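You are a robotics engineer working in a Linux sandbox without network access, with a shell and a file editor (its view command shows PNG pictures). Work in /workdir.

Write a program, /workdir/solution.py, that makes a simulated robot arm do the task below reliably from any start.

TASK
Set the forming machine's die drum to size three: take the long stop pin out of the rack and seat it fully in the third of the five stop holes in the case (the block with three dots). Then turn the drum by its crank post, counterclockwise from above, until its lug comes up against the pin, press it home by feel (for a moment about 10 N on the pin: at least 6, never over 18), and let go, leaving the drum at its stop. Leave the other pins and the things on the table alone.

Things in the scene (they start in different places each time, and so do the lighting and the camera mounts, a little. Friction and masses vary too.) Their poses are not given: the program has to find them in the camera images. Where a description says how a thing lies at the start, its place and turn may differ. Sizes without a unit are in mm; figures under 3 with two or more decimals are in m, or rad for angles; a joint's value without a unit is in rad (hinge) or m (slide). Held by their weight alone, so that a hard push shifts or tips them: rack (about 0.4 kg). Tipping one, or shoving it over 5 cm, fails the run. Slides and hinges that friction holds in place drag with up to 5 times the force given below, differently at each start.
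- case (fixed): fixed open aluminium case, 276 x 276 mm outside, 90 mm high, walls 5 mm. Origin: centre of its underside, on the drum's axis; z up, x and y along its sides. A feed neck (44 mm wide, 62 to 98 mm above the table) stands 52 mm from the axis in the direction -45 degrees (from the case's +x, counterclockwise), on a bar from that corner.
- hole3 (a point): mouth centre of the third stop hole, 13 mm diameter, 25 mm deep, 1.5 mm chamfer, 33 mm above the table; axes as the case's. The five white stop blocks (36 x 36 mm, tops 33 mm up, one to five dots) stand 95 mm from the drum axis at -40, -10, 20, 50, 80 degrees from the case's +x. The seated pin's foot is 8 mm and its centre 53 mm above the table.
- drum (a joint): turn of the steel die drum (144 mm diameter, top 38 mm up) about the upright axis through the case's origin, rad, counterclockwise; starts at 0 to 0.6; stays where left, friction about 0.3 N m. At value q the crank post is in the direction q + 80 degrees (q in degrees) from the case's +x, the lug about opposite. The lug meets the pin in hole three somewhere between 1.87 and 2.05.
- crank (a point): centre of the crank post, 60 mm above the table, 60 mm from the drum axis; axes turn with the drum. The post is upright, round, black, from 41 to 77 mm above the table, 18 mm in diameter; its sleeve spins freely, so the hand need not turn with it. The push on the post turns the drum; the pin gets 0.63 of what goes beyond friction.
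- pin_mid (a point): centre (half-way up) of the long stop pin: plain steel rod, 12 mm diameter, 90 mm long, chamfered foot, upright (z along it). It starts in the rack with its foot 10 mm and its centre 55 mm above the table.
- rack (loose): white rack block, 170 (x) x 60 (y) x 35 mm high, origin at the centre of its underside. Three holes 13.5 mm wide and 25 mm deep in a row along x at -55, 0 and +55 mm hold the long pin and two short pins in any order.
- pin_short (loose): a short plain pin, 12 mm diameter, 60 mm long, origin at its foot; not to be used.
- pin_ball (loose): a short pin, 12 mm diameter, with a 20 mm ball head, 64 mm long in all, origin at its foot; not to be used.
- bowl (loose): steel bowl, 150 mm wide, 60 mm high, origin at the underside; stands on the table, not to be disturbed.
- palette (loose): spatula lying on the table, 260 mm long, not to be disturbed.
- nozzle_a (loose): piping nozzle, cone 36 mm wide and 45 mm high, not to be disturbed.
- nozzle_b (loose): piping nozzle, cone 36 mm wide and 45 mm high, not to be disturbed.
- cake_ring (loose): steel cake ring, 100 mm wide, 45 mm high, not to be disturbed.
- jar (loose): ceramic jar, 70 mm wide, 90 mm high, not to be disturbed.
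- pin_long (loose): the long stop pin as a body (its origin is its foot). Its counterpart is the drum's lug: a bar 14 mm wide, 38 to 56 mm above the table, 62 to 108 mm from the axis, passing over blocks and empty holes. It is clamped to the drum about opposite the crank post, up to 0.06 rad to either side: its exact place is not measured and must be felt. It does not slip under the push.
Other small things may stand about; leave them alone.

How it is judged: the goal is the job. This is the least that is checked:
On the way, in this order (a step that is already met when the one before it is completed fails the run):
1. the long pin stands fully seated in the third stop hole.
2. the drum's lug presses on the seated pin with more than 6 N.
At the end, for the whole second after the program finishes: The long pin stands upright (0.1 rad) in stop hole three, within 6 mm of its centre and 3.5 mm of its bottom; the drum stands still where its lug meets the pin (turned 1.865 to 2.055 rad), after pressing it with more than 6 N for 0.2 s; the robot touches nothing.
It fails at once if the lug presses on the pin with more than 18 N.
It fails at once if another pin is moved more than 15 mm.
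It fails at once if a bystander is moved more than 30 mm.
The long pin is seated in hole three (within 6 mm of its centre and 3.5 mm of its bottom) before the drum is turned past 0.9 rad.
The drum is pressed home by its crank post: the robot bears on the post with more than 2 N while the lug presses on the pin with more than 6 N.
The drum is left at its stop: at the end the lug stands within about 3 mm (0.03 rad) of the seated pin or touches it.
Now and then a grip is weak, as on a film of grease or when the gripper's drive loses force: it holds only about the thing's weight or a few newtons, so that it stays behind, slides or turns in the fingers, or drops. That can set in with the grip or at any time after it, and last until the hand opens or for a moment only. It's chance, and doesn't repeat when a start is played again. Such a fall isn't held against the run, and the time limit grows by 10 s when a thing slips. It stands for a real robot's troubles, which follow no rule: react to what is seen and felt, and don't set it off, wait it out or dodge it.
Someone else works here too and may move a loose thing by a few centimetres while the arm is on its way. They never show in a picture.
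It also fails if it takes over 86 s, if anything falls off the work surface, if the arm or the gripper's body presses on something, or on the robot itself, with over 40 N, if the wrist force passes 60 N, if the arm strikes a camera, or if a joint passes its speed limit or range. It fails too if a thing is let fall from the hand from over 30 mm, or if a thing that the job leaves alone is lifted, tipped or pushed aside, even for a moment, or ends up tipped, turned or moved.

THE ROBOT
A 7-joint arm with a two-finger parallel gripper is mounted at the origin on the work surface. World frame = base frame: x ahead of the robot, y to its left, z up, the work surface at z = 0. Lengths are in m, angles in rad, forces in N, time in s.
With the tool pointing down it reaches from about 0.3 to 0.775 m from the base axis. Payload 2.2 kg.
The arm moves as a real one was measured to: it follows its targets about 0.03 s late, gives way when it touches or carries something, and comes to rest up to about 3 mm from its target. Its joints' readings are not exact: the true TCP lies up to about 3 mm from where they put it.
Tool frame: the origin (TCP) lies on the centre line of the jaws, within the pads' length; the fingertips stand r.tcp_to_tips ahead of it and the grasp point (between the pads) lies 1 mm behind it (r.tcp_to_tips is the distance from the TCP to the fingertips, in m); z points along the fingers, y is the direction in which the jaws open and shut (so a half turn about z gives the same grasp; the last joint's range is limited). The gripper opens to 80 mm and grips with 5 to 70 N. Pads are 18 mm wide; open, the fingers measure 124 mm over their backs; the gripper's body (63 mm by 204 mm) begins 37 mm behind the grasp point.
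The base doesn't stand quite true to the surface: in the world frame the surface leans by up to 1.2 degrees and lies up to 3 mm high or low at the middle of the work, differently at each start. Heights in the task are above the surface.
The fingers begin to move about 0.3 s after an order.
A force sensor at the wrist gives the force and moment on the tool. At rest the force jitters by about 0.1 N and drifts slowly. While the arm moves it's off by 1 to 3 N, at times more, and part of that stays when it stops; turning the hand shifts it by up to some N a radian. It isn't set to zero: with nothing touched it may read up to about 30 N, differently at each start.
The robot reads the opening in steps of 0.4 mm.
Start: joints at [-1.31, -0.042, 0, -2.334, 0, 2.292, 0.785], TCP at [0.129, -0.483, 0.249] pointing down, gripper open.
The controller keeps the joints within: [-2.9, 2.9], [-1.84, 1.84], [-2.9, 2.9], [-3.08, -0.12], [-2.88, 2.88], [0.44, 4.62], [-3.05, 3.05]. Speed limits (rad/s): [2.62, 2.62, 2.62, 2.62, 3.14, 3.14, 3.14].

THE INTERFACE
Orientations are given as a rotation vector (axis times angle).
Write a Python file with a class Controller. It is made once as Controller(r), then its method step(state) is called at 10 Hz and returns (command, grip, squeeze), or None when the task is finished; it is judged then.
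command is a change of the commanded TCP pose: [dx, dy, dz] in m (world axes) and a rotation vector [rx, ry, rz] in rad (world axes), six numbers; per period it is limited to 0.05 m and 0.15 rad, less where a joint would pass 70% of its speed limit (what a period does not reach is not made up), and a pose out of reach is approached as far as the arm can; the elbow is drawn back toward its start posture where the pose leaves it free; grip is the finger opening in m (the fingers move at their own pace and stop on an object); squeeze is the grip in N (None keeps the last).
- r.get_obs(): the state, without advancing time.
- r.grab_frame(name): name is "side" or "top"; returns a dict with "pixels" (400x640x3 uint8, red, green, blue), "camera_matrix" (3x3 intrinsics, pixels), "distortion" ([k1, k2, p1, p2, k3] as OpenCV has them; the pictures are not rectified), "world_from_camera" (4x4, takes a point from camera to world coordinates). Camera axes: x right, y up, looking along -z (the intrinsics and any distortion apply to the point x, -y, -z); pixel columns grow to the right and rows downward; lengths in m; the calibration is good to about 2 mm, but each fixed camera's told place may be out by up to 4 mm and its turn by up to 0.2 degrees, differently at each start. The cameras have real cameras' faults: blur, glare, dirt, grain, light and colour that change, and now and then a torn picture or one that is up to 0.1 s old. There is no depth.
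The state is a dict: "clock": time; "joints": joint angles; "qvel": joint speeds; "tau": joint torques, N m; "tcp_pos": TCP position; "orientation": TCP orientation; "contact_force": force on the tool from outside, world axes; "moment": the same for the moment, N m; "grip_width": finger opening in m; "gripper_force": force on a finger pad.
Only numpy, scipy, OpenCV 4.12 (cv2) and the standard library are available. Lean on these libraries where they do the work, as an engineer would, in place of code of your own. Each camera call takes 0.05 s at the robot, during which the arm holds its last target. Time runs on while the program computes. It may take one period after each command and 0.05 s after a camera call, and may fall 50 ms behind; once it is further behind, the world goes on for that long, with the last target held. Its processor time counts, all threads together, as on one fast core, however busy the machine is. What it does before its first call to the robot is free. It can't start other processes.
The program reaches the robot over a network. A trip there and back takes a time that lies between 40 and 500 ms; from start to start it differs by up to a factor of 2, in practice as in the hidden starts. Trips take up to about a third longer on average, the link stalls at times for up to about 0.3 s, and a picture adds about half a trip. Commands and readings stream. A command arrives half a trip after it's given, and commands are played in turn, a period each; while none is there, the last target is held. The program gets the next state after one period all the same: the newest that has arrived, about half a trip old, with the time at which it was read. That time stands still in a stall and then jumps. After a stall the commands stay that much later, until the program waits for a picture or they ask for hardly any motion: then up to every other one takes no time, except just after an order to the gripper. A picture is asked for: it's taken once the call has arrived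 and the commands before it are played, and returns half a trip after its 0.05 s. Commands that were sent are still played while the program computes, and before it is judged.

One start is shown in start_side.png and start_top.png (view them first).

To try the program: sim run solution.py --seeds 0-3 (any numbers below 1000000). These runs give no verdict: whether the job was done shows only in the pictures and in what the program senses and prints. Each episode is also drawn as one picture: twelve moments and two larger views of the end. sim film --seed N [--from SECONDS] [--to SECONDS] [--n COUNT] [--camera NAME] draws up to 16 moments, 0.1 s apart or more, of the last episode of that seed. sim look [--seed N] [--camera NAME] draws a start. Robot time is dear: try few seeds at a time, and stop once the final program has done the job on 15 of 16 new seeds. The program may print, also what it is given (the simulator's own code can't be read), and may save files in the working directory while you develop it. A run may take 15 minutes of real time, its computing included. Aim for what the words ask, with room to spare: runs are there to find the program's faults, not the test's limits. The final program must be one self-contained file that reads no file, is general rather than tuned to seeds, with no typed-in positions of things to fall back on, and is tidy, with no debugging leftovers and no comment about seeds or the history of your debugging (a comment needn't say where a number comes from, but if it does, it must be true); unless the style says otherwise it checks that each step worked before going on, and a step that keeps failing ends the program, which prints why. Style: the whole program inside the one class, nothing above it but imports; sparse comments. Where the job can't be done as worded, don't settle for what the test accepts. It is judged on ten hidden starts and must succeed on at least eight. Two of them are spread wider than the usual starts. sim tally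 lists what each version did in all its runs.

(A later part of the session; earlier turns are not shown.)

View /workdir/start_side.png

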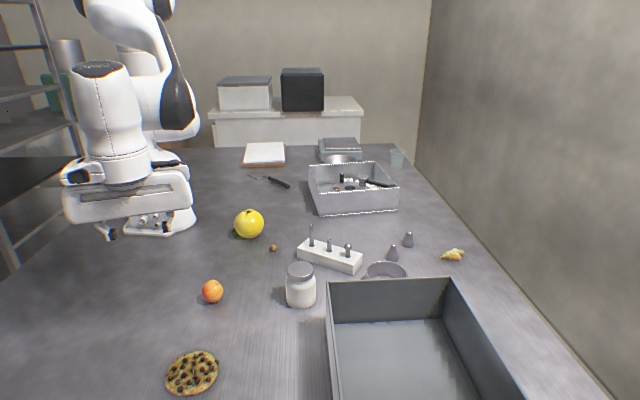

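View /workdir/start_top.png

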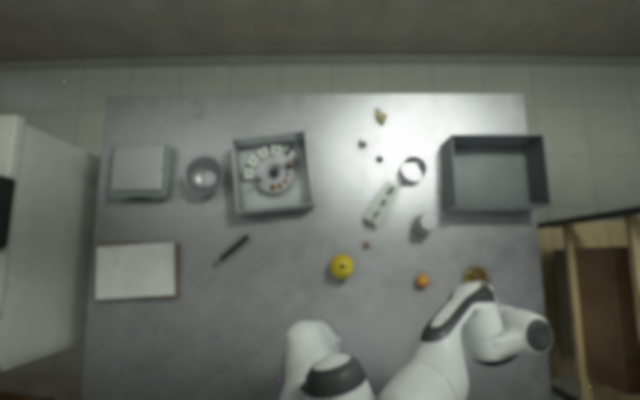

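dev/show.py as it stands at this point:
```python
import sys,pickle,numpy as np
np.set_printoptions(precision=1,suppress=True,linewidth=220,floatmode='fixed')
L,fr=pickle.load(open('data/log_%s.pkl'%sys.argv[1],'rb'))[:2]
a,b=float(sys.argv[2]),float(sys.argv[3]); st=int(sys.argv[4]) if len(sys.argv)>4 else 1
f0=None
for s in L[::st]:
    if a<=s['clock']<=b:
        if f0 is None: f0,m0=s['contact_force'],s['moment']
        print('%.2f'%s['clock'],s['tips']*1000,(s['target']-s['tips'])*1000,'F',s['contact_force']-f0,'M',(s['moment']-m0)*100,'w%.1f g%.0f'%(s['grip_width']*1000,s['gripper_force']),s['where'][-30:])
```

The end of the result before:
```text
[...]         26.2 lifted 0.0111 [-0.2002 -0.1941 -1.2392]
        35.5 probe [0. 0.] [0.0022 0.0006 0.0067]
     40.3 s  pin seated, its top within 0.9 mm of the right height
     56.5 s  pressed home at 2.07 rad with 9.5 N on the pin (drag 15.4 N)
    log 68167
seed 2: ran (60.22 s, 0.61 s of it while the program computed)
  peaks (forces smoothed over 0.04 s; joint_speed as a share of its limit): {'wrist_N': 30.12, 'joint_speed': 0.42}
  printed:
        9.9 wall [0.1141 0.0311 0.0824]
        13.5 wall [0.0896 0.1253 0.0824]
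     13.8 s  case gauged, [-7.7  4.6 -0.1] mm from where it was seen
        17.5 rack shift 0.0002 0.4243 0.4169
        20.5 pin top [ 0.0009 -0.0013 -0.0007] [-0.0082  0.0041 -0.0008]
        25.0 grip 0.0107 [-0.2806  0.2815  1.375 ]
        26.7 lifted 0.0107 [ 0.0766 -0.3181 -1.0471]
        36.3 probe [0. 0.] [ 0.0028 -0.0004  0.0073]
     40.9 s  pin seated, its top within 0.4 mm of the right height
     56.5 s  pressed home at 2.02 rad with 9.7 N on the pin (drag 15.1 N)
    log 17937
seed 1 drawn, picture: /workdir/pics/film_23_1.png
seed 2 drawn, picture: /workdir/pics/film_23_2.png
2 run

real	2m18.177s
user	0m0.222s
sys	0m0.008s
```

```bash
cd /workdir; cat > dev/tl.py <<'E'
import sys,pickle,itertools
L,fr,notes,V=pickle.load(open('data/log_%s.pkl'%sys.argv[1],'rb'))
if len(sys.argv)>2:
    for n in notes:
        if n.split()[1]==sys.argv[2]: print(n)
else:
  for k,g in itertools.groupby(L,lambda s:s['where']):
    g=list(g); print('%.1f %s x%d;'%(g[0]['clock'],'/'.join(k.split('/')[-3:]),len(g)),end=' ')
E
python3 dev/tl.py 17937; echo; python3 dev/tl.py 17937 touch;  python3 dev/tl.py 17937 q; python3 dev/show.py 17937 8.5 14;python3 dev/show.py 17937 33.5 37.5
```

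```text
0.0 gauge_case/move x39; 5.2 gauge_case/feel/settle x4; 5.6 gauge_case/feel x12; 6.8 gauge_case/feel/settle x3; 7.1 gauge_case/move x12; 8.3 gauge_case/feel/settle x4; 8.7 gauge_case/feel x7; 9.4 gauge_case/feel/settle x5; 9.9 gauge_case/move x12; 11.1 gauge_case/feel/settle x5; 11.6 gauge_case/feel x16; 13.2 gauge_case/feel/settle x3; 13.5 gauge_case/move x3; 13.8 find_long_pin/travel/move x32; 17.0 set_pin/find_long_pin/move x5; 17.5 touch_pin_top/align/move x2; 18.2 touch_pin_top/align/settle x3; 18.5 touch_pin_top/feel/settle x3; 18.8 find_long_pin/touch_pin_top/feel x11; 19.9 touch_pin_top/feel/settle x3; 20.2 find_long_pin/touch_pin_top/move x3; 20.5 set_pin/grasp_pin/set_grip x9; 21.4 grasp_pin/align/settle x3; 21.7 grasp_pin/feel/settle x3; 22.0 set_pin/grasp_pin/feel x10; 23.0 grasp_pin/feel/settle x5; 23.5 grasp_pin/align/settle x3; 23.8 set_pin/grasp_pin/align x1; 23.9 grasp_pin/align/settle x3; 24.2 set_pin/grasp_pin/set_grip x8; 25.0 grasp_pin/feel/settle x3; 25.3 set_pin/grasp_pin/feel x9; 26.2 grasp_pin/feel/settle x5; 26.7 insert_pin/travel/move x33; 30.0 set_pin/insert_pin/move x7; 30.6 insert_pin/feel/settle x5; 31.2 set_pin/insert_pin/feel x7; 31.9 insert_pin/feel/settle x5; 32.4 insert_pin/align/settle x3; 32.7 set_pin/insert_pin/align x1; 32.8 insert_pin/align/settle x6; 33.4 insert_pin/feel/settle x3; 33.7 set_pin/insert_pin/feel x23; 36.0 insert_pin/feel/settle x3; 36.3 set_pin/release_pin x1; 36.4 set_pin/release_pin/set_grip x6; 37.0 set_pin/release_pin/move x6; 37.6 set_pin/set_grip x9; 38.5 touch_pin_top/align/move x2; 38.7 touch_pin_top/align/settle x3; 39.0 touch_pin_top/feel/settle x3; 39.3 set_pin/touch_pin_top/feel x10; 40.3 touch_pin_top/feel/settle x3; 40.6 set_pin/touch_pin_top/move x3; 40.9 turn_drum/travel/move x25; 43.4 turn_drum/move x5; 43.8 turn_drum/feel/settle x5; 44.4 turn_drum/feel x7; 45.1 turn_drum/feel/settle x6; 45.7 turn_drum/settle x3; 46.0 turn_drum x105; 56.5 turn_drum/move x17; 58.2 turn_drum/settle x5; 58.7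  x1; 
7.1 touch 7.6927 [0.6337 0.0619 0.0907]
9.9 touch 6.0393 [0.6143 0.07   0.084 ]
13.5 touch 3.4472 [0.6195 0.1704 0.0854]
20.2 touch 7.9448 [ 0.4989 -0.3241  0.0945]
36.3 touch 13.2125 [0.5862 0.0846 0.0672]
40.6 touch 6.295 [0.5841 0.0844 0.0987]
46.0 q -0.2306 0.0073 -0.0778 [0.0005 0.0003] [0.0001 0.0001] [-0.0184  0.0877  0.2482]
46.1 q -0.2306 0.0109 -0.1169 [0.0006 0.0004] [0.0002 0.0001] [-0.1786 -0.0089 -0.0971]
46.2 q -0.2304 0.0126 -0.123 [0.0006 0.0004] [0.0003 0.0002] [-0.1251  0.0506 -0.0364]
46.3 q -0.2166 0.0315 0.5397 [0.0004 0.0005] [0.0003 0.0002] [-0.0967 -0.8529 -0.3729]
46.4 q -0.154 0.0347 -0.1299 [-0.0005  0.0004] [0.0002 0.0003] [-0.3335 -0.1821  0.222 ]
46.5 q -0.0953 0.032 -0.3437 [-0.0006  0.0003] [0.0001 0.0004] [-0.262  0.22   0.284]
46.6 q -0.0541 0.035 0.1915 [-0.0002  0.0002] [0.0001 0.0004] [-0.1556 -0.5376 -0.4658]
46.7 q -0.0432 0.056 4.803 [-0.0002  0.0001] [0.0001 0.0004] [ 4.0151 -2.6384 -0.2647]
46.8 q -0.0376 0.0888 8.9733 [-0.0006 -0.    ] [0.     0.0004] [ 7.4172 -5.0337 -1.9551]
46.9 q -0.0322 0.1274 13.4244 [-0.0009 -0.0001] [-0.0001  0.0004] [11.805  -6.4974 -3.5977]
47.0 q -0.0186 0.1649 15.3234 [-0.001  -0.0001] [-0.0003  0.0004] [13.9169 -6.7215 -4.2876]
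47.1 q 0.032 0.1834 14.6757 [-0.0003 -0.0001] [-0.0003  0.0004] [13.4422 -6.0809 -4.7221]
47.2 q 0.0896 0.1888 14.383 [ 0.0006 -0.0001] [-0.0002  0.0003] [13.2344 -5.695  -4.962 ]
47.3 q 0.1325 0.1951 14.6233 [ 0.0016 -0.0001] [-0.      0.0003] [13.5532 -5.5099 -4.9341]
47.4 q 0.1767 0.2011 14.6811 [ 0.0024 -0.0001] [0.0004 0.0003] [13.5465 -5.6322 -4.8757]
47.5 q 0.2319 0.2015 14.2534 [ 0.0028 -0.0001] [0.0008 0.0003] [13.1305 -5.6031 -4.3271]
47.6 q 0.2882 0.1986 14.102 [ 0.0027 -0.0001] [0.0012 0.0003] [13.1697 -5.2029 -4.3632]
47.7 q 0.3396 0.1964 14.5158 [ 0.0023 -0.0001] [0.0015 0.0003] [14.1115 -3.4074 -4.5956]
47.8 q 0.3932 0.1935 14.1537 [ 0.0018 -0.0001] [0.0018 0.0003] [13.7985 -3.2637 -5.1297]
47.9 q 0.4477 0.1899 14.6268 [ 0.0014 -0.0001] [0.002  0.0002] [14.5061 -1.9493 -4.8614]
48.0 q 0.5004 0.1867 14.4784 [ 0.0011 -0.0002] [0.0022 0.0002] [14.3948 -1.8776 -5.2988]
48.1 q 0.5547 0.1829 14.8327 [ 0.0005 -0.0002] [0.0022 0.0002] [14.8407 -0.6815 -5.1515]
48.2 q 0.6117 0.1776 14.4622 [-0.0004 -0.0002] [0.0022 0.0002] [14.4578  0.9807 -5.4192]
48.3 q 0.6654 0.173 14.5264 [-0.0008 -0.0002] [0.0021 0.0001] [14.4105  2.1854 -4.9768]
48.4 q 0.7154 0.1708 14.6921 [-0.0007 -0.0002] [0.002  0.0001] [14.4925  2.6434 -5.1338]
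48.5 q 0.7663 0.1691 14.5855 [-0.0008 -0.0003] [0.0018 0.0001] [14.2611  3.2316 -4.8422]
48.6 q 0.8178 0.1676 14.9996 [-0.0009 -0.0003] [0.0017 0.    ] [14.5138  3.9601 -5.8423]
48.7 q 0.868 0.1667 14.9951 [-0.0008 -0.0003] [ 0.0016 -0.    ] [13.9203  5.9096 -5.5948]
48.8 q 0.918 0.1663 14.6468 [-0.0008 -0.0003] [ 0.0014 -0.0001] [13.5967  5.611  -5.577 ]
48.9 q 0.968 0.1661 14.7063 [-0.0008 -0.0003] [ 0.0013 -0.0001] [13.4006  6.1973 -5.2744]
49.0 q 1.0177 0.1661 14.5692 [-0.0007 -0.0003] [ 0.0012 -0.0002] [12.7144  7.2945 -4.9311]
49.1 q 1.0671 0.1665 14.2379 [-0.0007 -0.0003] [ 0.0011 -0.0002] [12.1372  7.5814 -4.2848]
49.2 q 1.1164 0.167 14.6187 [-0.0006 -0.0003] [ 0.001  -0.0002] [12.0425  8.4246 -4.2696]
49.3 q 1.1655 0.1677 14.9189 [-0.0006 -0.0003] [ 0.0009 -0.0003] [12.0801  8.8625 -4.5936]
49.4 q 1.2145 0.1685 14.6248 [-0.0005 -0.0003] [ 0.0009 -0.0003] [11.3826  9.2812 -4.1892]
49.5 q 1.2635 0.1694 14.6641 [-0.0005 -0.0003] [ 0.0008 -0.0004] [11.2031  9.5499 -4.53  ]
49.6 q 1.3123 0.1705 15.3348 [-0.0004 -0.0003] [ 0.0007 -0.0004] [11.1024 10.6542 -3.7753]
49.7 q 1.3607 0.1709 15.4912 [-0.0003 -0.0003] [ 0.0007 -0.0004] [10.2984 11.6797 -4.0179]
49.8 q 1.4065 0.1692 14.8365 [-0.0003 -0.0002] [ 0.0006 -0.0005] [ 9.2352 11.7218 -3.7658]
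49.9 q 1.4459 0.1665 14.7413 [-0.0002 -0.0002] [ 0.0006 -0.0005] [ 9.3441 11.4696 -3.7471]
50.0 q 1.4782 0.1639 14.7238 [-0.0001 -0.0002] [ 0.0006 -0.0005] [ 8.4637 12.1232 -2.7681]
50.1 q 1.5043 0.1614 14.6168 [-0.0001 -0.0002] [ 0.0006 -0.0006] [ 8.3412 12.0677 -3.1566]
50.2 q 1.525 0.1593 14.3025 [-0.0001 -0.0002] [ 0.0006 -0.0006] [ 7.8117 12.047  -2.9677]
50.3 q 1.5405 0.1578 14.5152 [-0.0003 -0.0002] [ 0.0005 -0.0006] [ 7.5463 12.4698 -2.45  ]
50.4 q 1.5531 0.1568 14.7129 [-0.0004 -0.0002] [ 0.0005 -0.0007] [ 7.1798 12.9363 -2.1279]
50.5 q 1.5671 0.1553 15.1226 [-0.0003 -0.0002] [ 0.0004 -0.0007] [ 6.899  13.5966 -2.6073]
50.6 q 1.5805 0.1538 15.0795 [-0.0003 -0.0002] [ 0.0004 -0.0007] [ 6.945  13.4837 -2.0561]
50.7 q 1.5914 0.1537 14.845 [-0.0003 -0.0002] [ 0.0003 -0.0007] [ 6.5184 13.4579 -2.218 ]
50.8 q 1.602 0.1542 14.9427 [-0.0003 -0.0002] [ 0.0003 -0.0008] [ 6.5193 13.5502 -2.0018]
50.9 q 1.6138 0.1547 15.0973 [-0.0003 -0.0002] [ 0.0002 -0.0008] [ 6.2974 13.8423 -2.0525]
51.0 q 1.6257 0.1549 14.9882 [-0.0003 -0.0002] [ 0.0002 -0.0008] [ 5.9363 13.8929 -1.4814]
51.1 q 1.6372 0.1553 15.2107 [-0.0003 -0.0002] [ 0.0002 -0.0008] [ 5.6003 14.3172 -1.7909]
51.2 q 1.6484 0.1559 14.9852 [-0.0002 -0.0001] [ 0.0001 -0.0009] [ 5.1548 14.2732 -1.6002]
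51.3 q 1.6598 0.1564 14.8147 [-0.0002 -0.0001] [ 0.0001 -0.0009] [ 5.1989 14.0233 -1.1996]
51.4 q 1.6715 0.1569 14.9498 [-0.0001 -0.0001] [ 0.0001 -0.0009] [ 5.2013 14.1491 -1.1416]
51.5 q 1.6831 0.1573 14.7978 [-0.0001 -0.0001] [ 0.0001 -0.0009] [ 4.6559 14.22   -0.6782]
51.6 q 1.6946 0.1578 15.0797 [-0.     -0.0001] [ 0.0001 -0.0009] [ 4.6653 14.5022 -0.6803]
51.7 q 1.7062 0.1582 14.7506 [-0.     -0.0001] [ 0.0001 -0.001 ] [ 4.5519 14.1662 -0.6665]
51.8 q 1.7179 0.1586 15.2754 [ 0.     -0.0001] [ 0.0001 -0.001 ] [ 4.2918 14.8425 -0.9891]
51.9 q 1.7296 0.159 15.1537 [ 0.0001 -0.0001] [ 0.0001 -0.001 ] [ 4.0343 14.786  -0.4021]
52.0 q 1.7413 0.1592 15.0588 [ 0.0001 -0.0001] [ 0.0001 -0.001 ] [ 4.1511 14.6043 -0.3072]
52.1 q 1.7531 0.1595 15.3881 [ 0.0001 -0.0001] [ 0.0001 -0.001 ] [ 4.2173 14.9092 -0.2458]
52.2 q 1.7649 0.1598 15.3787 [ 0.0001 -0.0001] [ 0.0001 -0.001 ] [ 3.9548 14.9807 -0.1552]
52.3 q 1.7767 0.16 15.303 [ 0.0001 -0.0001] [ 0.0001 -0.0011] [ 3.4439 15.079  -0.516 ]
52.4 q 1.7886 0.1601 15.101 [ 0.0001 -0.0001] [ 0.0002 -0.0011] [ 3.1106 14.9551 -0.1806]
52.5 q 1.8005 0.1603 14.8655 [ 0.0001 -0.0001] [ 0.0002 -0.0011] [ 2.9006 14.7469  0.1743]
52.6 q 1.8124 0.1604 15.0985 [ 0.0001 -0.0001] [ 0.0002 -0.0011] [ 2.515  15.0956  0.366 ]
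52.7 q 1.8243 0.1605 14.6638 [ 0.0002 -0.0001] [ 0.0002 -0.0011] [ 2.4929 14.6156  0.3062]
52.8 q 1.8363 0.1605 14.8494 [ 0.0002 -0.0001] [ 0.0002 -0.0011] [ 2.3661 14.8191  0.6053]
52.9 q 1.8482 0.1606 15.0153 [ 0.0002 -0.0001] [ 0.0003 -0.0011] [ 2.1253 15.0347  0.8848]
53.0 q 1.8602 0.1606 15.1103 [ 0.0002 -0.0001] [ 0.0003 -0.0011] [ 2.424  15.0214  0.7188]
53.1 q 1.8722 0.1607 15.0486 [ 0.0002 -0.0001] [ 0.0003 -0.0011] [ 2.3528 14.9567  0.6227]
53.2 q 1.8842 0.1607 15.1686 [ 0.0002 -0.0001] [ 0.0003 -0.0012] [ 1.8258 15.1925  1.096 ]
53.3 q 1.8962 0.1607 14.998 [ 0.0002 -0.0001] [ 0.0004 -0.0012] [ 1.3701 15.1112  0.7697]
53.4 q 1.9082 0.1607 15.2104 [ 0.0001 -0.0001] [ 0.0004 -0.0012] [ 1.388  15.2895  1.2792]
53.5 q 1.9202 0.1606 15.0168 [ 0.0001 -0.0001] [ 0.0004 -0.0012] [ 1.2704 15.0963  0.9652]
53.6 q 1.9323 0.1606 15.0064 [ 0.0001 -0.0001] [ 0.0004 -0.0012] [ 0.8376 15.1483  1.3019]
53.7 q 1.9444 0.1605 15.4762 [ 0.0001 -0.    ] [ 0.0004 -0.0012] [ 0.9189 15.5777  1.6823]
53.8 q 1.9564 0.1605 15.395 [ 0.0001 -0.    ] [ 0.0005 -0.0012] [ 0.8747 15.489   0.9484]
53.9 q 1.9684 0.1605 15.2034 [ 0.0001 -0.    ] [ 0.0005 -0.0012] [ 0.692  15.2963  1.4156]
54.0 q 1.9798 0.1608 15.1187 [ 0.0001 -0.    ] [ 0.0005 -0.0012] [ 0.1683 15.2715  1.6435]
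54.1 q 1.9887 0.1625 14.5464 [ 0.0001 -0.0001] [ 0.0005 -0.0012] [ 0.4099 14.6468  0.8201]
54.2 q 1.9939 0.1667 18.2406 [ 0.0001 -0.    ] [ 0.0005 -0.0012] [-0.0391 18.4305  1.4907]
54.3 q 1.9964 0.1736 16.421 [-0. -0.] [ 0.0005 -0.0012] [ 0.1958 16.5412  2.0432]
54.4 q 1.9983 0.1821 16.2516 [-0.0002 -0.0001] [ 0.0005 -0.0012] [ 0.3459 16.3599  0.9694]
54.5 q 2.0024 0.1903 20.2241 [-0.0003 -0.0001] [ 0.0004 -0.0013] [ 0.0927 20.4053  0.6151]
54.6 q 2.0062 0.1984 21.1019 [-0.0005 -0.    ] [ 0.0004 -0.0013] [-0.2494 21.3014  2.3911]
54.7 q 2.0062 0.2086 18.429 [-0.0006 -0.0001] [ 0.0003 -0.0013] [ 0.291  18.5473  1.1577]
54.8 q 2.01 0.2176 23.1721 [-0.0006 -0.0001] [ 0.0002 -0.0013] [-0.27   23.4022  0.9762]
54.9 q 2.0113 0.2269 20.5934 [-0.0007 -0.0001] [ 0.0001 -0.0013] [-0.5899 20.8225  2.0823]
55.0 q 2.0128 0.2368 24.1791 [-0.0007 -0.0001] [-0.     -0.0013] [-0.2348 24.413   0.3678]
55.1 q 2.0139 0.2455 21.6129 [-0.0007 -0.0001] [-0.0001 -0.0013] [-0.9852 21.9013  1.5324]
55.2 q 2.0153 0.2549 25.7753 [-0.0007 -0.0001] [-0.0002 -0.0013] [-0.3859 26.017   1.4797]
55.3 q 2.0153 0.2632 25.8623 [-0.0007 -0.0001] [-0.0003 -0.0014] [-0.7628 26.1554  1.3002]
55.4 q 2.0158 0.2723 26.6481 [-0.0007 -0.0001] [-0.0004 -0.0014] [-0.6683 26.9313  1.4726]
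55.5 q 2.0164 0.2794 27.5365 [-0.0006 -0.0001] [-0.0005 -0.0014] [-0.6764 27.8288  1.237 ]
55.6 q 2.0166 0.2857 27.9999 [-0.0006 -0.0001] [-0.0006 -0.0014] [-0.4637 28.2708  1.0702]
55.7 q 2.017 0.291 28.7053 [-0.0005 -0.0001] [-0.0007 -0.0014] [-0.4816 28.9779  1.3813]
55.8 q 2.0171 0.2955 28.9756 [-0.0004 -0.0001] [-0.0007 -0.0014] [-0.5128 29.2563  1.2235]
55.9 q 2.017 0.2994 29.3229 [-0.0004 -0.0001] [-0.0008 -0.0015] [-0.2791 29.5726  1.5358]
56.0 q 2.0169 0.3027 29.5349 [-0.0003 -0.0001] [-0.0009 -0.0015] [-0.4787 29.8148  1.3349]
56.1 q 2.0169 0.3054 29.7853 [-0.0003 -0.0001] [-0.0009 -0.0015] [-0.0589 30.0159  1.2179]
56.2 q 2.0169 0.3077 29.7859 [-0.0003 -0.0001] [-0.0009 -0.0015] [-0.0871 30.0203  1.2097]
56.3 q 2.0168 0.3096 30.0743 [-0.0002 -0.0001] [-0.001  -0.0015] [ 0.0119 30.2978  1.272 ]
56.4 q 2.0168 0.3112 30.2789 [-0.0002 -0.0001] [-0.001  -0.0016] [ 0.128  30.4886  1.3177]
56.5 q 2.0168 0.3127 30.4599 [-0.0002 -0.0001] [-0.001  -0.0016] [ 0.2027 30.6656  1.0537]
8.53 [609.8  72.3  83.1] [-0.2  1.2  0.5] F [0.0 0.0 0.0] M [0.0 0.0 0.0] w0.4 g0 gauge_case/feel/settle
8.62 [610.2  72.3  83.3] [-0.6  1.2  0.3] F [-0.5 -0.2 -0.1] M [-1.6  2.6 -0.2] w0.4 g0 gauge_case/feel/settle
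8.72 [610.1  72.4  83.3] [0.6 0.7 0.3] F [-0.4  0.0 -0.1] M [-0.1  2.4 -1.1] w0.4 g0 gauge_case/feel
8.82 [610.1  72.4  83.2] [1.7 0.2 0.4] F [-0.4 -0.0 -0.2] M [2.2 3.2 1.2] w0.4 g0 gauge_case/feel
8.93 [610.5  71.8  83.5] [2.4 0.3 0.1] F [-0.8  0.1 -0.4] M [ 0.3  3.1 -0.3] w0.4 g0 gauge_case/feel
9.03 [611.4  71.1  84.2] [ 2.6  0.6 -0.6] F [-0.9 -0.1 -0.0] M [-1.0  2.3 -1.3] w0.4 g0 gauge_case/feel
9.12 [612.5  70.6  84.4] [ 2.6  0.6 -0.8] F [-0.4 -0.2 -0.0] M [ 1.2  3.4 -1.2] w0.4 g0 gauge_case/feel
9.22 [613.7  70.3  84.0] [ 2.5  0.5 -0.4] F [-0.2 -0.0 -0.7] M [ 0.6  0.9 -1.4] w0.4 g0 gauge_case/feel
9.32 [614.3  70.1  83.9] [ 3.1  0.2 -0.3] F [-1.8  0.7 -1.2] M [17.8 39.9  1.2] w0.4 g1 gauge_case/feel
9.43 [614.3  70.1  83.9] [ 3.0  0.2 -0.4] F [-4.6  0.9  1.7] M [16.9 86.0 -0.1] w0.4 g2 gauge_case/feel/settle
9.53 [614.3  70.0  84.0] [ 3.0  0.2 -0.4] F [-5.8  1.1  1.5] M [ 25.9 105.7   0.3] w0.4 g3 gauge_case/feel/settle
9.62 [614.3  70.0  84.0] [ 3.0  0.2 -0.4] F [-5.9  1.2  1.7] M [ 25.7 108.9   1.6] w0.4 g3 gauge_case/feel/settle
9.62 [614.3  70.0  84.0] [ 3.0  0.2 -0.4] F [-5.9  1.2  1.7] M [ 25.7 108.9   1.6] w0.4 g3 gauge_case/feel/settle
9.82 [614.3  70.0  84.0] [ 3.0  0.2 -0.4] F [-6.4  1.2  2.7] M [ 24.5 120.7   1.1] w0.4 g3 gauge_case/feel/settle
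9.93 [614.3  70.0  84.0] [ 1.3  1.0 -0.4] F [-6.6  1.1  2.8] M [ 24.6 123.7   1.4] w0.4 g3 gauge_case/move
10.03 [614.3  70.0  84.0] [-2.5  2.6 -0.4] F [-6.7  1.4  2.9] M [ 22.5 124.8   0.4] w0.4 g3 gauge_case/move
10.12 [614.3  70.1  83.9] [-6.3  4.1 -0.3] F [-6.6  0.3  3.4] M [ 11.0 122.4  -0.3] w0.4 g3 gauge_case/move
10.22 [614.2  70.2  83.8] [-7.9  4.7 -0.2] F [-1.0 -0.4  0.2] M [-5.3 12.9 -1.6] w0.4 g0 gauge_case/move
10.32 [612.6  71.6  83.0] [-6.0  6.9  0.7] F [ 0.3 -0.5 -0.5] M [-0.6 -3.2  0.3] w0.4 g0 gauge_case/move
10.43 [608.1  73.6  82.5] [-0.7 14.0  1.2] F [-1.2  0.2 -0.3] M [2.1 7.6 0.4] w0.4 g0 gauge_case/move
10.53 [606.3  74.8  83.5] [ 2.2 25.8  0.5] F [-1.0 -0.2 -0.3] M [-4.4  8.1 -0.3] w0.4 g0 gauge_case/move
10.62 [606.5  78.0  84.1] [ 3.3 37.5  0.1] F [-0.5 -1.1 -0.4] M [-12.1   1.9  -0.1] w0.4 g0 gauge_case/move
10.72 [607.1  88.2  84.7] [ 3.9 42.2 -0.3] F [-0.5 -0.3 -0.0] M [-8.6  3.6 -1.7] w0.4 g0 gauge_case/move
10.82 [608.0 104.3  84.7] [ 4.2 39.1 -0.1] F [-0.7 -0.3  0.1] M [ 0.0  3.0 -0.6] w0.4 g0 gauge_case/move
10.93 [609.2 120.4  84.7] [ 3.7 32.2  0.1] F [-0.5  0.0  0.6] M [2.9 2.4 0.3] w0.4 g0 gauge_case/move
11.03 [610.6 134.4  84.9] [ 2.7 21.6 -0.1] F [-0.7  0.3  0.4] M [ 1.0  2.4 -1.5] w0.4 g0 gauge_case/move
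11.12 [611.7 146.4  85.2] [ 1.6  9.7 -0.4] F [-0.7  0.8  0.4] M [ 7.2  2.1 -1.0] w0.4 g0 gauge_case/feel/settle
11.22 [612.3 154.6  85.2] [ 0.9  1.4 -0.4] F [-0.3  0.9  0.2] M [10.7  2.5 -0.0] w0.4 g0 gauge_case/feel/settle
11.32 [612.7 156.8  85.1] [ 0.6 -0.7 -0.3] F [-0.8  0.6  0.0] M [7.9 2.9 0.0] w0.4 g0 gauge_case/feel/settle
11.43 [613.1 155.0  85.1] [ 0.1  1.0 -0.3] F [-0.5 -0.2  0.2] M [-3.3  0.6 -1.9] w0.4 g0 gauge_case/feel/settle
11.53 [613.2 154.7  85.0] [ 0.1  1.4 -0.3] F [-0.7  0.2 -0.0] M [2.2 1.8 0.2] w0.4 g0 gauge_case/feel/settle
11.62 [613.1 154.8  85.0] [ 0.5  2.4 -0.2] F [-0.3  0.2 -0.1] M [-1.0  2.4  0.4] w0.4 g0 gauge_case/feel
11.72 [613.1 154.8  85.0] [ 1.0  3.5 -0.2] F [-0.5 -0.1  0.2] M [-0.7  1.6  0.7] w0.4 g0 gauge_case/feel
11.82 [613.1 155.0  85.1] [ 1.5  4.4 -0.2] F [-0.7 -0.3  0.0] M [-2.7  2.7  1.3] w0.4 g0 gauge_case/feel
11.93 [613.3 155.9  85.3] [ 1.8  4.6 -0.4] F [-0.6 -0.2  0.2] M [-1.8  2.5 -0.4] w0.4 g0 gauge_case/feel
12.03 [613.8 157.3  85.4] [ 1.7  4.3 -0.5] F [-0.5  0.1 -0.1] M [0.6 2.2 0.3] w0.4 g0 gauge_case/feel
12.12 [614.4 158.3  85.3] [ 1.7  4.4 -0.4] F [-0.4 -0.1 -0.2] M [0.4 1.7 0.3] w0.4 g0 gauge_case/feel
12.22 [614.8 159.3  85.2] [ 1.6  4.5 -0.3] F [-0.3 -0.3 -0.3] M [ 0.0  2.3 -0.2] w0.4 g0 gauge_case/feel
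12.32 [615.3 160.4  85.3] [ 1.6  4.5 -0.4] F [-0.6 -0.1 -0.1] M [-0.3  3.2 -1.2] w0.4 g0 gauge_case/feel
12.43 [615.7 161.6  85.4] [ 1.7  4.4 -0.4] F [-0.5  0.4 -0.2] M [ 0.4  1.4 -1.0] w0.4 g0 gauge_case/feel
12.53 [616.2 162.7  85.3] [ 1.7  4.4 -0.4] F [-0.3 -0.3 -0.0] M [-0.6  2.6 -0.2] w0.4 g0 gauge_case/feel
12.62 [616.7 163.7  85.3] [ 1.6  4.5 -0.4] F [-0.6 -0.2  0.1] M [ 0.3  2.0 -0.8] w0.4 g0 gauge_case/feel
12.72 [617.2 164.9  85.4] [ 1.6  4.5 -0.4] F [-0.2 -0.3  0.1] M [ 0.9  0.3 -1.3] w0.4 g0 gauge_case/feel
12.82 [617.6 166.0  85.4] [ 1.7  4.5 -0.4] F [-0.6  0.0  0.3] M [-0.5  1.2  0.7] w0.4 g0 gauge_case/feel
12.93 [618.1 167.1  85.4] [ 1.7  4.5 -0.4] F [-0.8  0.0  0.0] M [ 1.1  3.7 -0.2] w0.4 g0 gauge_case/feel
13.03 [618.5 168.2  85.4] [ 1.6  4.5 -0.4] F [-0.7  0.0  0.3] M [-0.2  1.9 -0.3] w0.4 g0 gauge_case/feel
13.12 [619.0 169.3  85.4] [ 1.6  4.5 -0.4] F [-0.5  0.2  0.1] M [-0.5  1.7 -1.0] w0.4 g0 gauge_case/feel
13.22 [619.5 170.4  85.5] [ 1.2  3.4 -0.4] F [-1.6 -2.3  0.7] M [-61.3  22.0  -4.5] w0.4 g2 gauge_case/feel/settle
13.32 [619.5 170.3  85.4] [ 1.1  3.4 -0.3] F [-2.1 -1.7  0.9] M [-30.0  32.6  -2.3] w0.4 g1 gauge_case/feel/settle
13.43 [619.5 170.4  85.4] [ 1.1  3.4 -0.4] F [-2.6 -2.6  0.8] M [-53.8  44.4  -1.5] w0.4 g2 gauge_case/feel/settle
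13.53 [619.5 170.4  85.4] [-0.1  0.5 -0.4] F [-2.6 -2.7  1.1] M [-53.7  44.8  -1.8] w0.4 g2 gauge_case/move
13.62 [619.5 170.4  85.4] [-2.3 -4.8 -0.5] F [-2.7 -2.6  1.1] M [-54.1  44.4  -2.6] w0.4 g2 gauge_case/move
13.72 [619.5 170.3  85.4] [-3.5 -7.6 -0.5] F [-2.7 -1.2  0.6] M [-23.7  42.4  -1.3] w0.4 g1 gauge_case/move
13.82 [619.5 169.2  85.1] [-3.5 -6.5  3.0] F [-0.3  0.3  0.1] M [ 8.6 -2.1 -1.0] w0.4 g0 _pin/find_long_pin/travel/move
13.93 [618.0 164.2  84.0] [-2.0 -1.7 12.3] F [-0.3  0.5 -0.1] M [-1.0  2.5 -1.4] w0.4 g0 _pin/find_long_pin/travel/move
33.59 [583.9  85.7 100.3] [-0.2  1.1  0.7] F [0.0 0.0 0.0] M [0.0 0.0 0.0] w10.7 g58 set_pin/insert_pin/feel/settle
33.69 [584.0  85.6 100.3] [-0.2  1.3 -1.1] F [-0.0 -0.1  0.4] M [-1.6  0.0 -0.1] w10.7 g58 set_pin/insert_pin/feel
33.79 [584.0  85.5 100.3] [-0.2  1.4 -2.9] F [ 0.1 -0.0  0.5] M [-0.1  0.9 -0.5] w10.7 g58 set_pin/insert_pin/feel
33.89 [583.9  85.6 100.3] [-0.1  1.3 -4.6] F [ 0.1 -0.2  0.6] M [-0.8  0.1  0.9] w10.7 g58 set_pin/insert_pin/feel
33.99 [583.9  85.6 100.2] [-0.1  1.3 -6.4] F [ 0.3 -0.2  0.4] M [-1.0 -0.2  0.1] w10.7 g58 set_pin/insert_pin/feel
34.09 [583.5  85.6  99.2] [ 0.4  1.4 -7.1] F [0.5 0.1 0.9] M [0.6 0.3 0.0] w10.7 g58 set_pin/insert_pin/feel
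34.19 [583.1  85.5  96.8] [ 0.8  1.5 -6.6] F [0.4 0.0 0.5] M [-0.3 -0.2  0.3] w10.7 g58 set_pin/insert_pin/feel
34.29 [583.2  85.6  94.7] [ 0.7  1.5 -6.3] F [ 0.6 -0.1  0.7] M [-2.2 -1.0 -1.2] w10.7 g58 set_pin/insert_pin/feel
34.39 [583.1  85.6  93.1] [ 0.8  1.5 -6.4] F [0.0 0.1 0.3] M [-3.2  1.2  0.1] w10.7 g58 set_pin/insert_pin/feel
34.47 [583.2  85.6  92.3] [ 0.6  1.5 -7.4] F [0.2 0.0 3.0] M [-2.4  9.8  0.0] w10.7 g58 set_pin/insert_pin/feel
34.59 [583.4  85.5  91.6] [ 0.5  1.6 -8.6] F [ 1.1 -0.3  2.1] M [-25.8 -25.7  -0.5] w10.7 g58 set_pin/insert_pin/feel
34.69 [584.0  84.6  89.0] [ 0.2  2.4 -7.8] F [ 2.0 -1.0  0.4] M [-28.8 -42.3  -0.2] w10.7 g58 set_pin/insert_pin/feel
34.79 [584.1  84.6  85.8] [ 0.5  2.2 -6.4] F [ 2.2 -1.6  0.9] M [-32.4 -46.0  -1.8] w10.7 g58 set_pin/insert_pin/feel
34.89 [584.2  84.7  84.3] [ 0.8  1.8 -6.6] F [ 2.0 -1.3  0.9] M [-35.4 -45.7  -2.2] w10.7 g58 set_pin/insert_pin/feel
34.99 [584.3  84.6  83.2] [ 1.0  1.8 -7.4] F [ 1.6 -0.9  1.3] M [-32.7 -46.5  -1.1] w10.7 g58 set_pin/insert_pin/feel
35.09 [584.4  84.5  81.3] [ 1.1  1.8 -7.3] F [ 1.8 -1.2  0.9] M [-29.0 -39.7  -0.1] w10.7 g58 set_pin/insert_pin/feel
35.19 [584.7  84.4  79.0] [ 1.0  1.8 -6.7] F [ 1.5 -0.7  0.8] M [-25.0 -30.9  -0.0] w10.7 g58 set_pin/insert_pin/feel
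35.29 [584.8  84.4  77.1] [ 0.9  1.8 -6.6] F [ 1.0 -0.8  0.7] M [-22.8 -24.4  -0.3] w10.7 g58 set_pin/insert_pin/feel
35.39 [585.0  84.3  75.5] [ 0.8  1.9 -6.8] F [ 0.8 -0.5  0.8] M [-19.6 -21.4  -1.6] w10.7 g58 set_pin/insert_pin/feel
35.49 [585.1  84.3  73.7] [ 0.8  1.9 -6.8] F [ 1.1 -0.7  0.7] M [-19.2 -19.0  -1.1] w10.7 g58 set_pin/insert_pin/feel
35.59 [585.2  84.3  71.7] [ 0.7  2.0 -6.7] F [ 0.6 -0.7  0.7] M [-18.1 -17.1  -1.1] w10.7 g58 set_pin/insert_pin/feel
35.69 [585.3  84.3  69.9] [ 0.7  1.9 -6.6] F [ 1.2 -0.8  0.2] M [-19.9 -18.0  -0.6] w10.7 g58 set_pin/insert_pin/feel
35.79 [585.3  84.3  68.2] [ 0.8  1.9 -6.8] F [ 1.3 -0.7  0.8] M [-18.8 -17.9  -0.9] w10.7 g58 set_pin/insert_pin/feel
35.89 [585.7  84.4  67.5] [ 0.4  1.8 -6.7] F [ 0.2 -0.6  4.0] M [-17.4  11.1  -0.5] w10.7 g58 set_pin/insert_pin/feel
35.99 [585.7  84.5  67.4] [ 0.4  1.7 -6.6] F [-0.2 -0.7  7.4] M [-17.7  21.3   1.8] w10.7 g58 set_pin/insert_pin/feel/settle
36.09 [586.0  84.5  67.3] [ 0.1  1.6 -6.5] F [-1.7 -0.5 11.0] M [-17.4  48.6   0.3] w10.7 g58 set_pin/insert_pin/feel/settle
36.19 [586.2  84.6  67.2] [-0.1  1.6 -6.4] F [-2.2 -0.8 13.3] M [-18.1  65.0   0.5] w10.7 g58 set_pin/insert_pin/feel/settle
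36.29 [586.2  84.6  67.2] [0.0 0.0 0.0] F [-2.2 -1.0 13.5] M [-19.1  65.7   1.0] w10.7 g58 set_pin/release_pin
36.39 [586.2  84.6  67.2] [-0.0 -0.0  0.0] F [-2.1 -0.7 13.1] M [-18.9  66.2   0.5] w10.7 g58 set_pin/release_pin/set_grip
36.49 [586.4  84.4  67.4] [-0.2  0.2 -0.2] F [-2.6 -0.0  7.5] M [-1.8 73.1  1.7] w10.7 g58 set_pin/release_pin/set_grip
36.59 [586.4  83.5  67.5] [-0.3  1.1 -0.3] F [0.5 0.0 2.0] M [ 3.1  1.6 -0.6] w10.7 g49 set_pin/release_pin/set_grip
36.69 [586.4  83.4  67.5] [-0.3  1.2 -0.3] F [-0.1  0.1  2.1] M [ 6.3  2.9 -0.7] w10.7 g49 set_pin/release_pin/set_grip
36.79 [586.4  83.5  67.5] [-0.3  1.1 -0.3] F [0.4 0.1 1.3] M [-0.8 -0.1  0.7] w15.0 g0 set_pin/release_pin/set_grip
36.89 [586.4  83.4  67.5] [-0.3  1.1 -0.3] F [ 0.1 -0.2  1.3] M [-0.6 -0.5 -0.1] w24.1 g0 set_pin/release_pin/set_grip
36.99 [586.4  83.4  67.5] [-0.3  1.1  3.0] F [0.3 0.1 1.3] M [-0.2 -1.0 -0.1] w27.7 g0 set_pin/release_pin/move
37.09 [586.4  83.4  67.5] [-0.3  1.0 11.2] F [ 0.4 -0.2  1.3] M [-0.4 -0.2  0.5] w28.0 g0 set_pin/release_pin/move
37.19 [586.5  83.4  67.7] [-0.4  0.9 21.7] F [ 0.2 -0.3  0.9] M [-2.4  1.0 -0.5] w28.0 g0 set_pin/release_pin/move
37.29 [587.4  83.4  71.3] [-1.4  0.8 28.8] F [ 0.6 -0.4  0.3] M [-2.5  0.5 -0.0] w28.0 g0 set_pin/release_pin/move
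37.39 [588.1  83.3  81.8] [-2.1  0.7 26.6] F [0.2 0.8 0.7] M [-1.5 -2.6  0.8] w28.0 g0 set_pin/release_pin/move
37.49 [588.0  83.2  95.3] [-2.0  0.8 16.4] F [ 0.6 -0.3  1.6] M [-1.0 -0.9 -0.8] w28.0 g0 set_pin/release_pin/move
```

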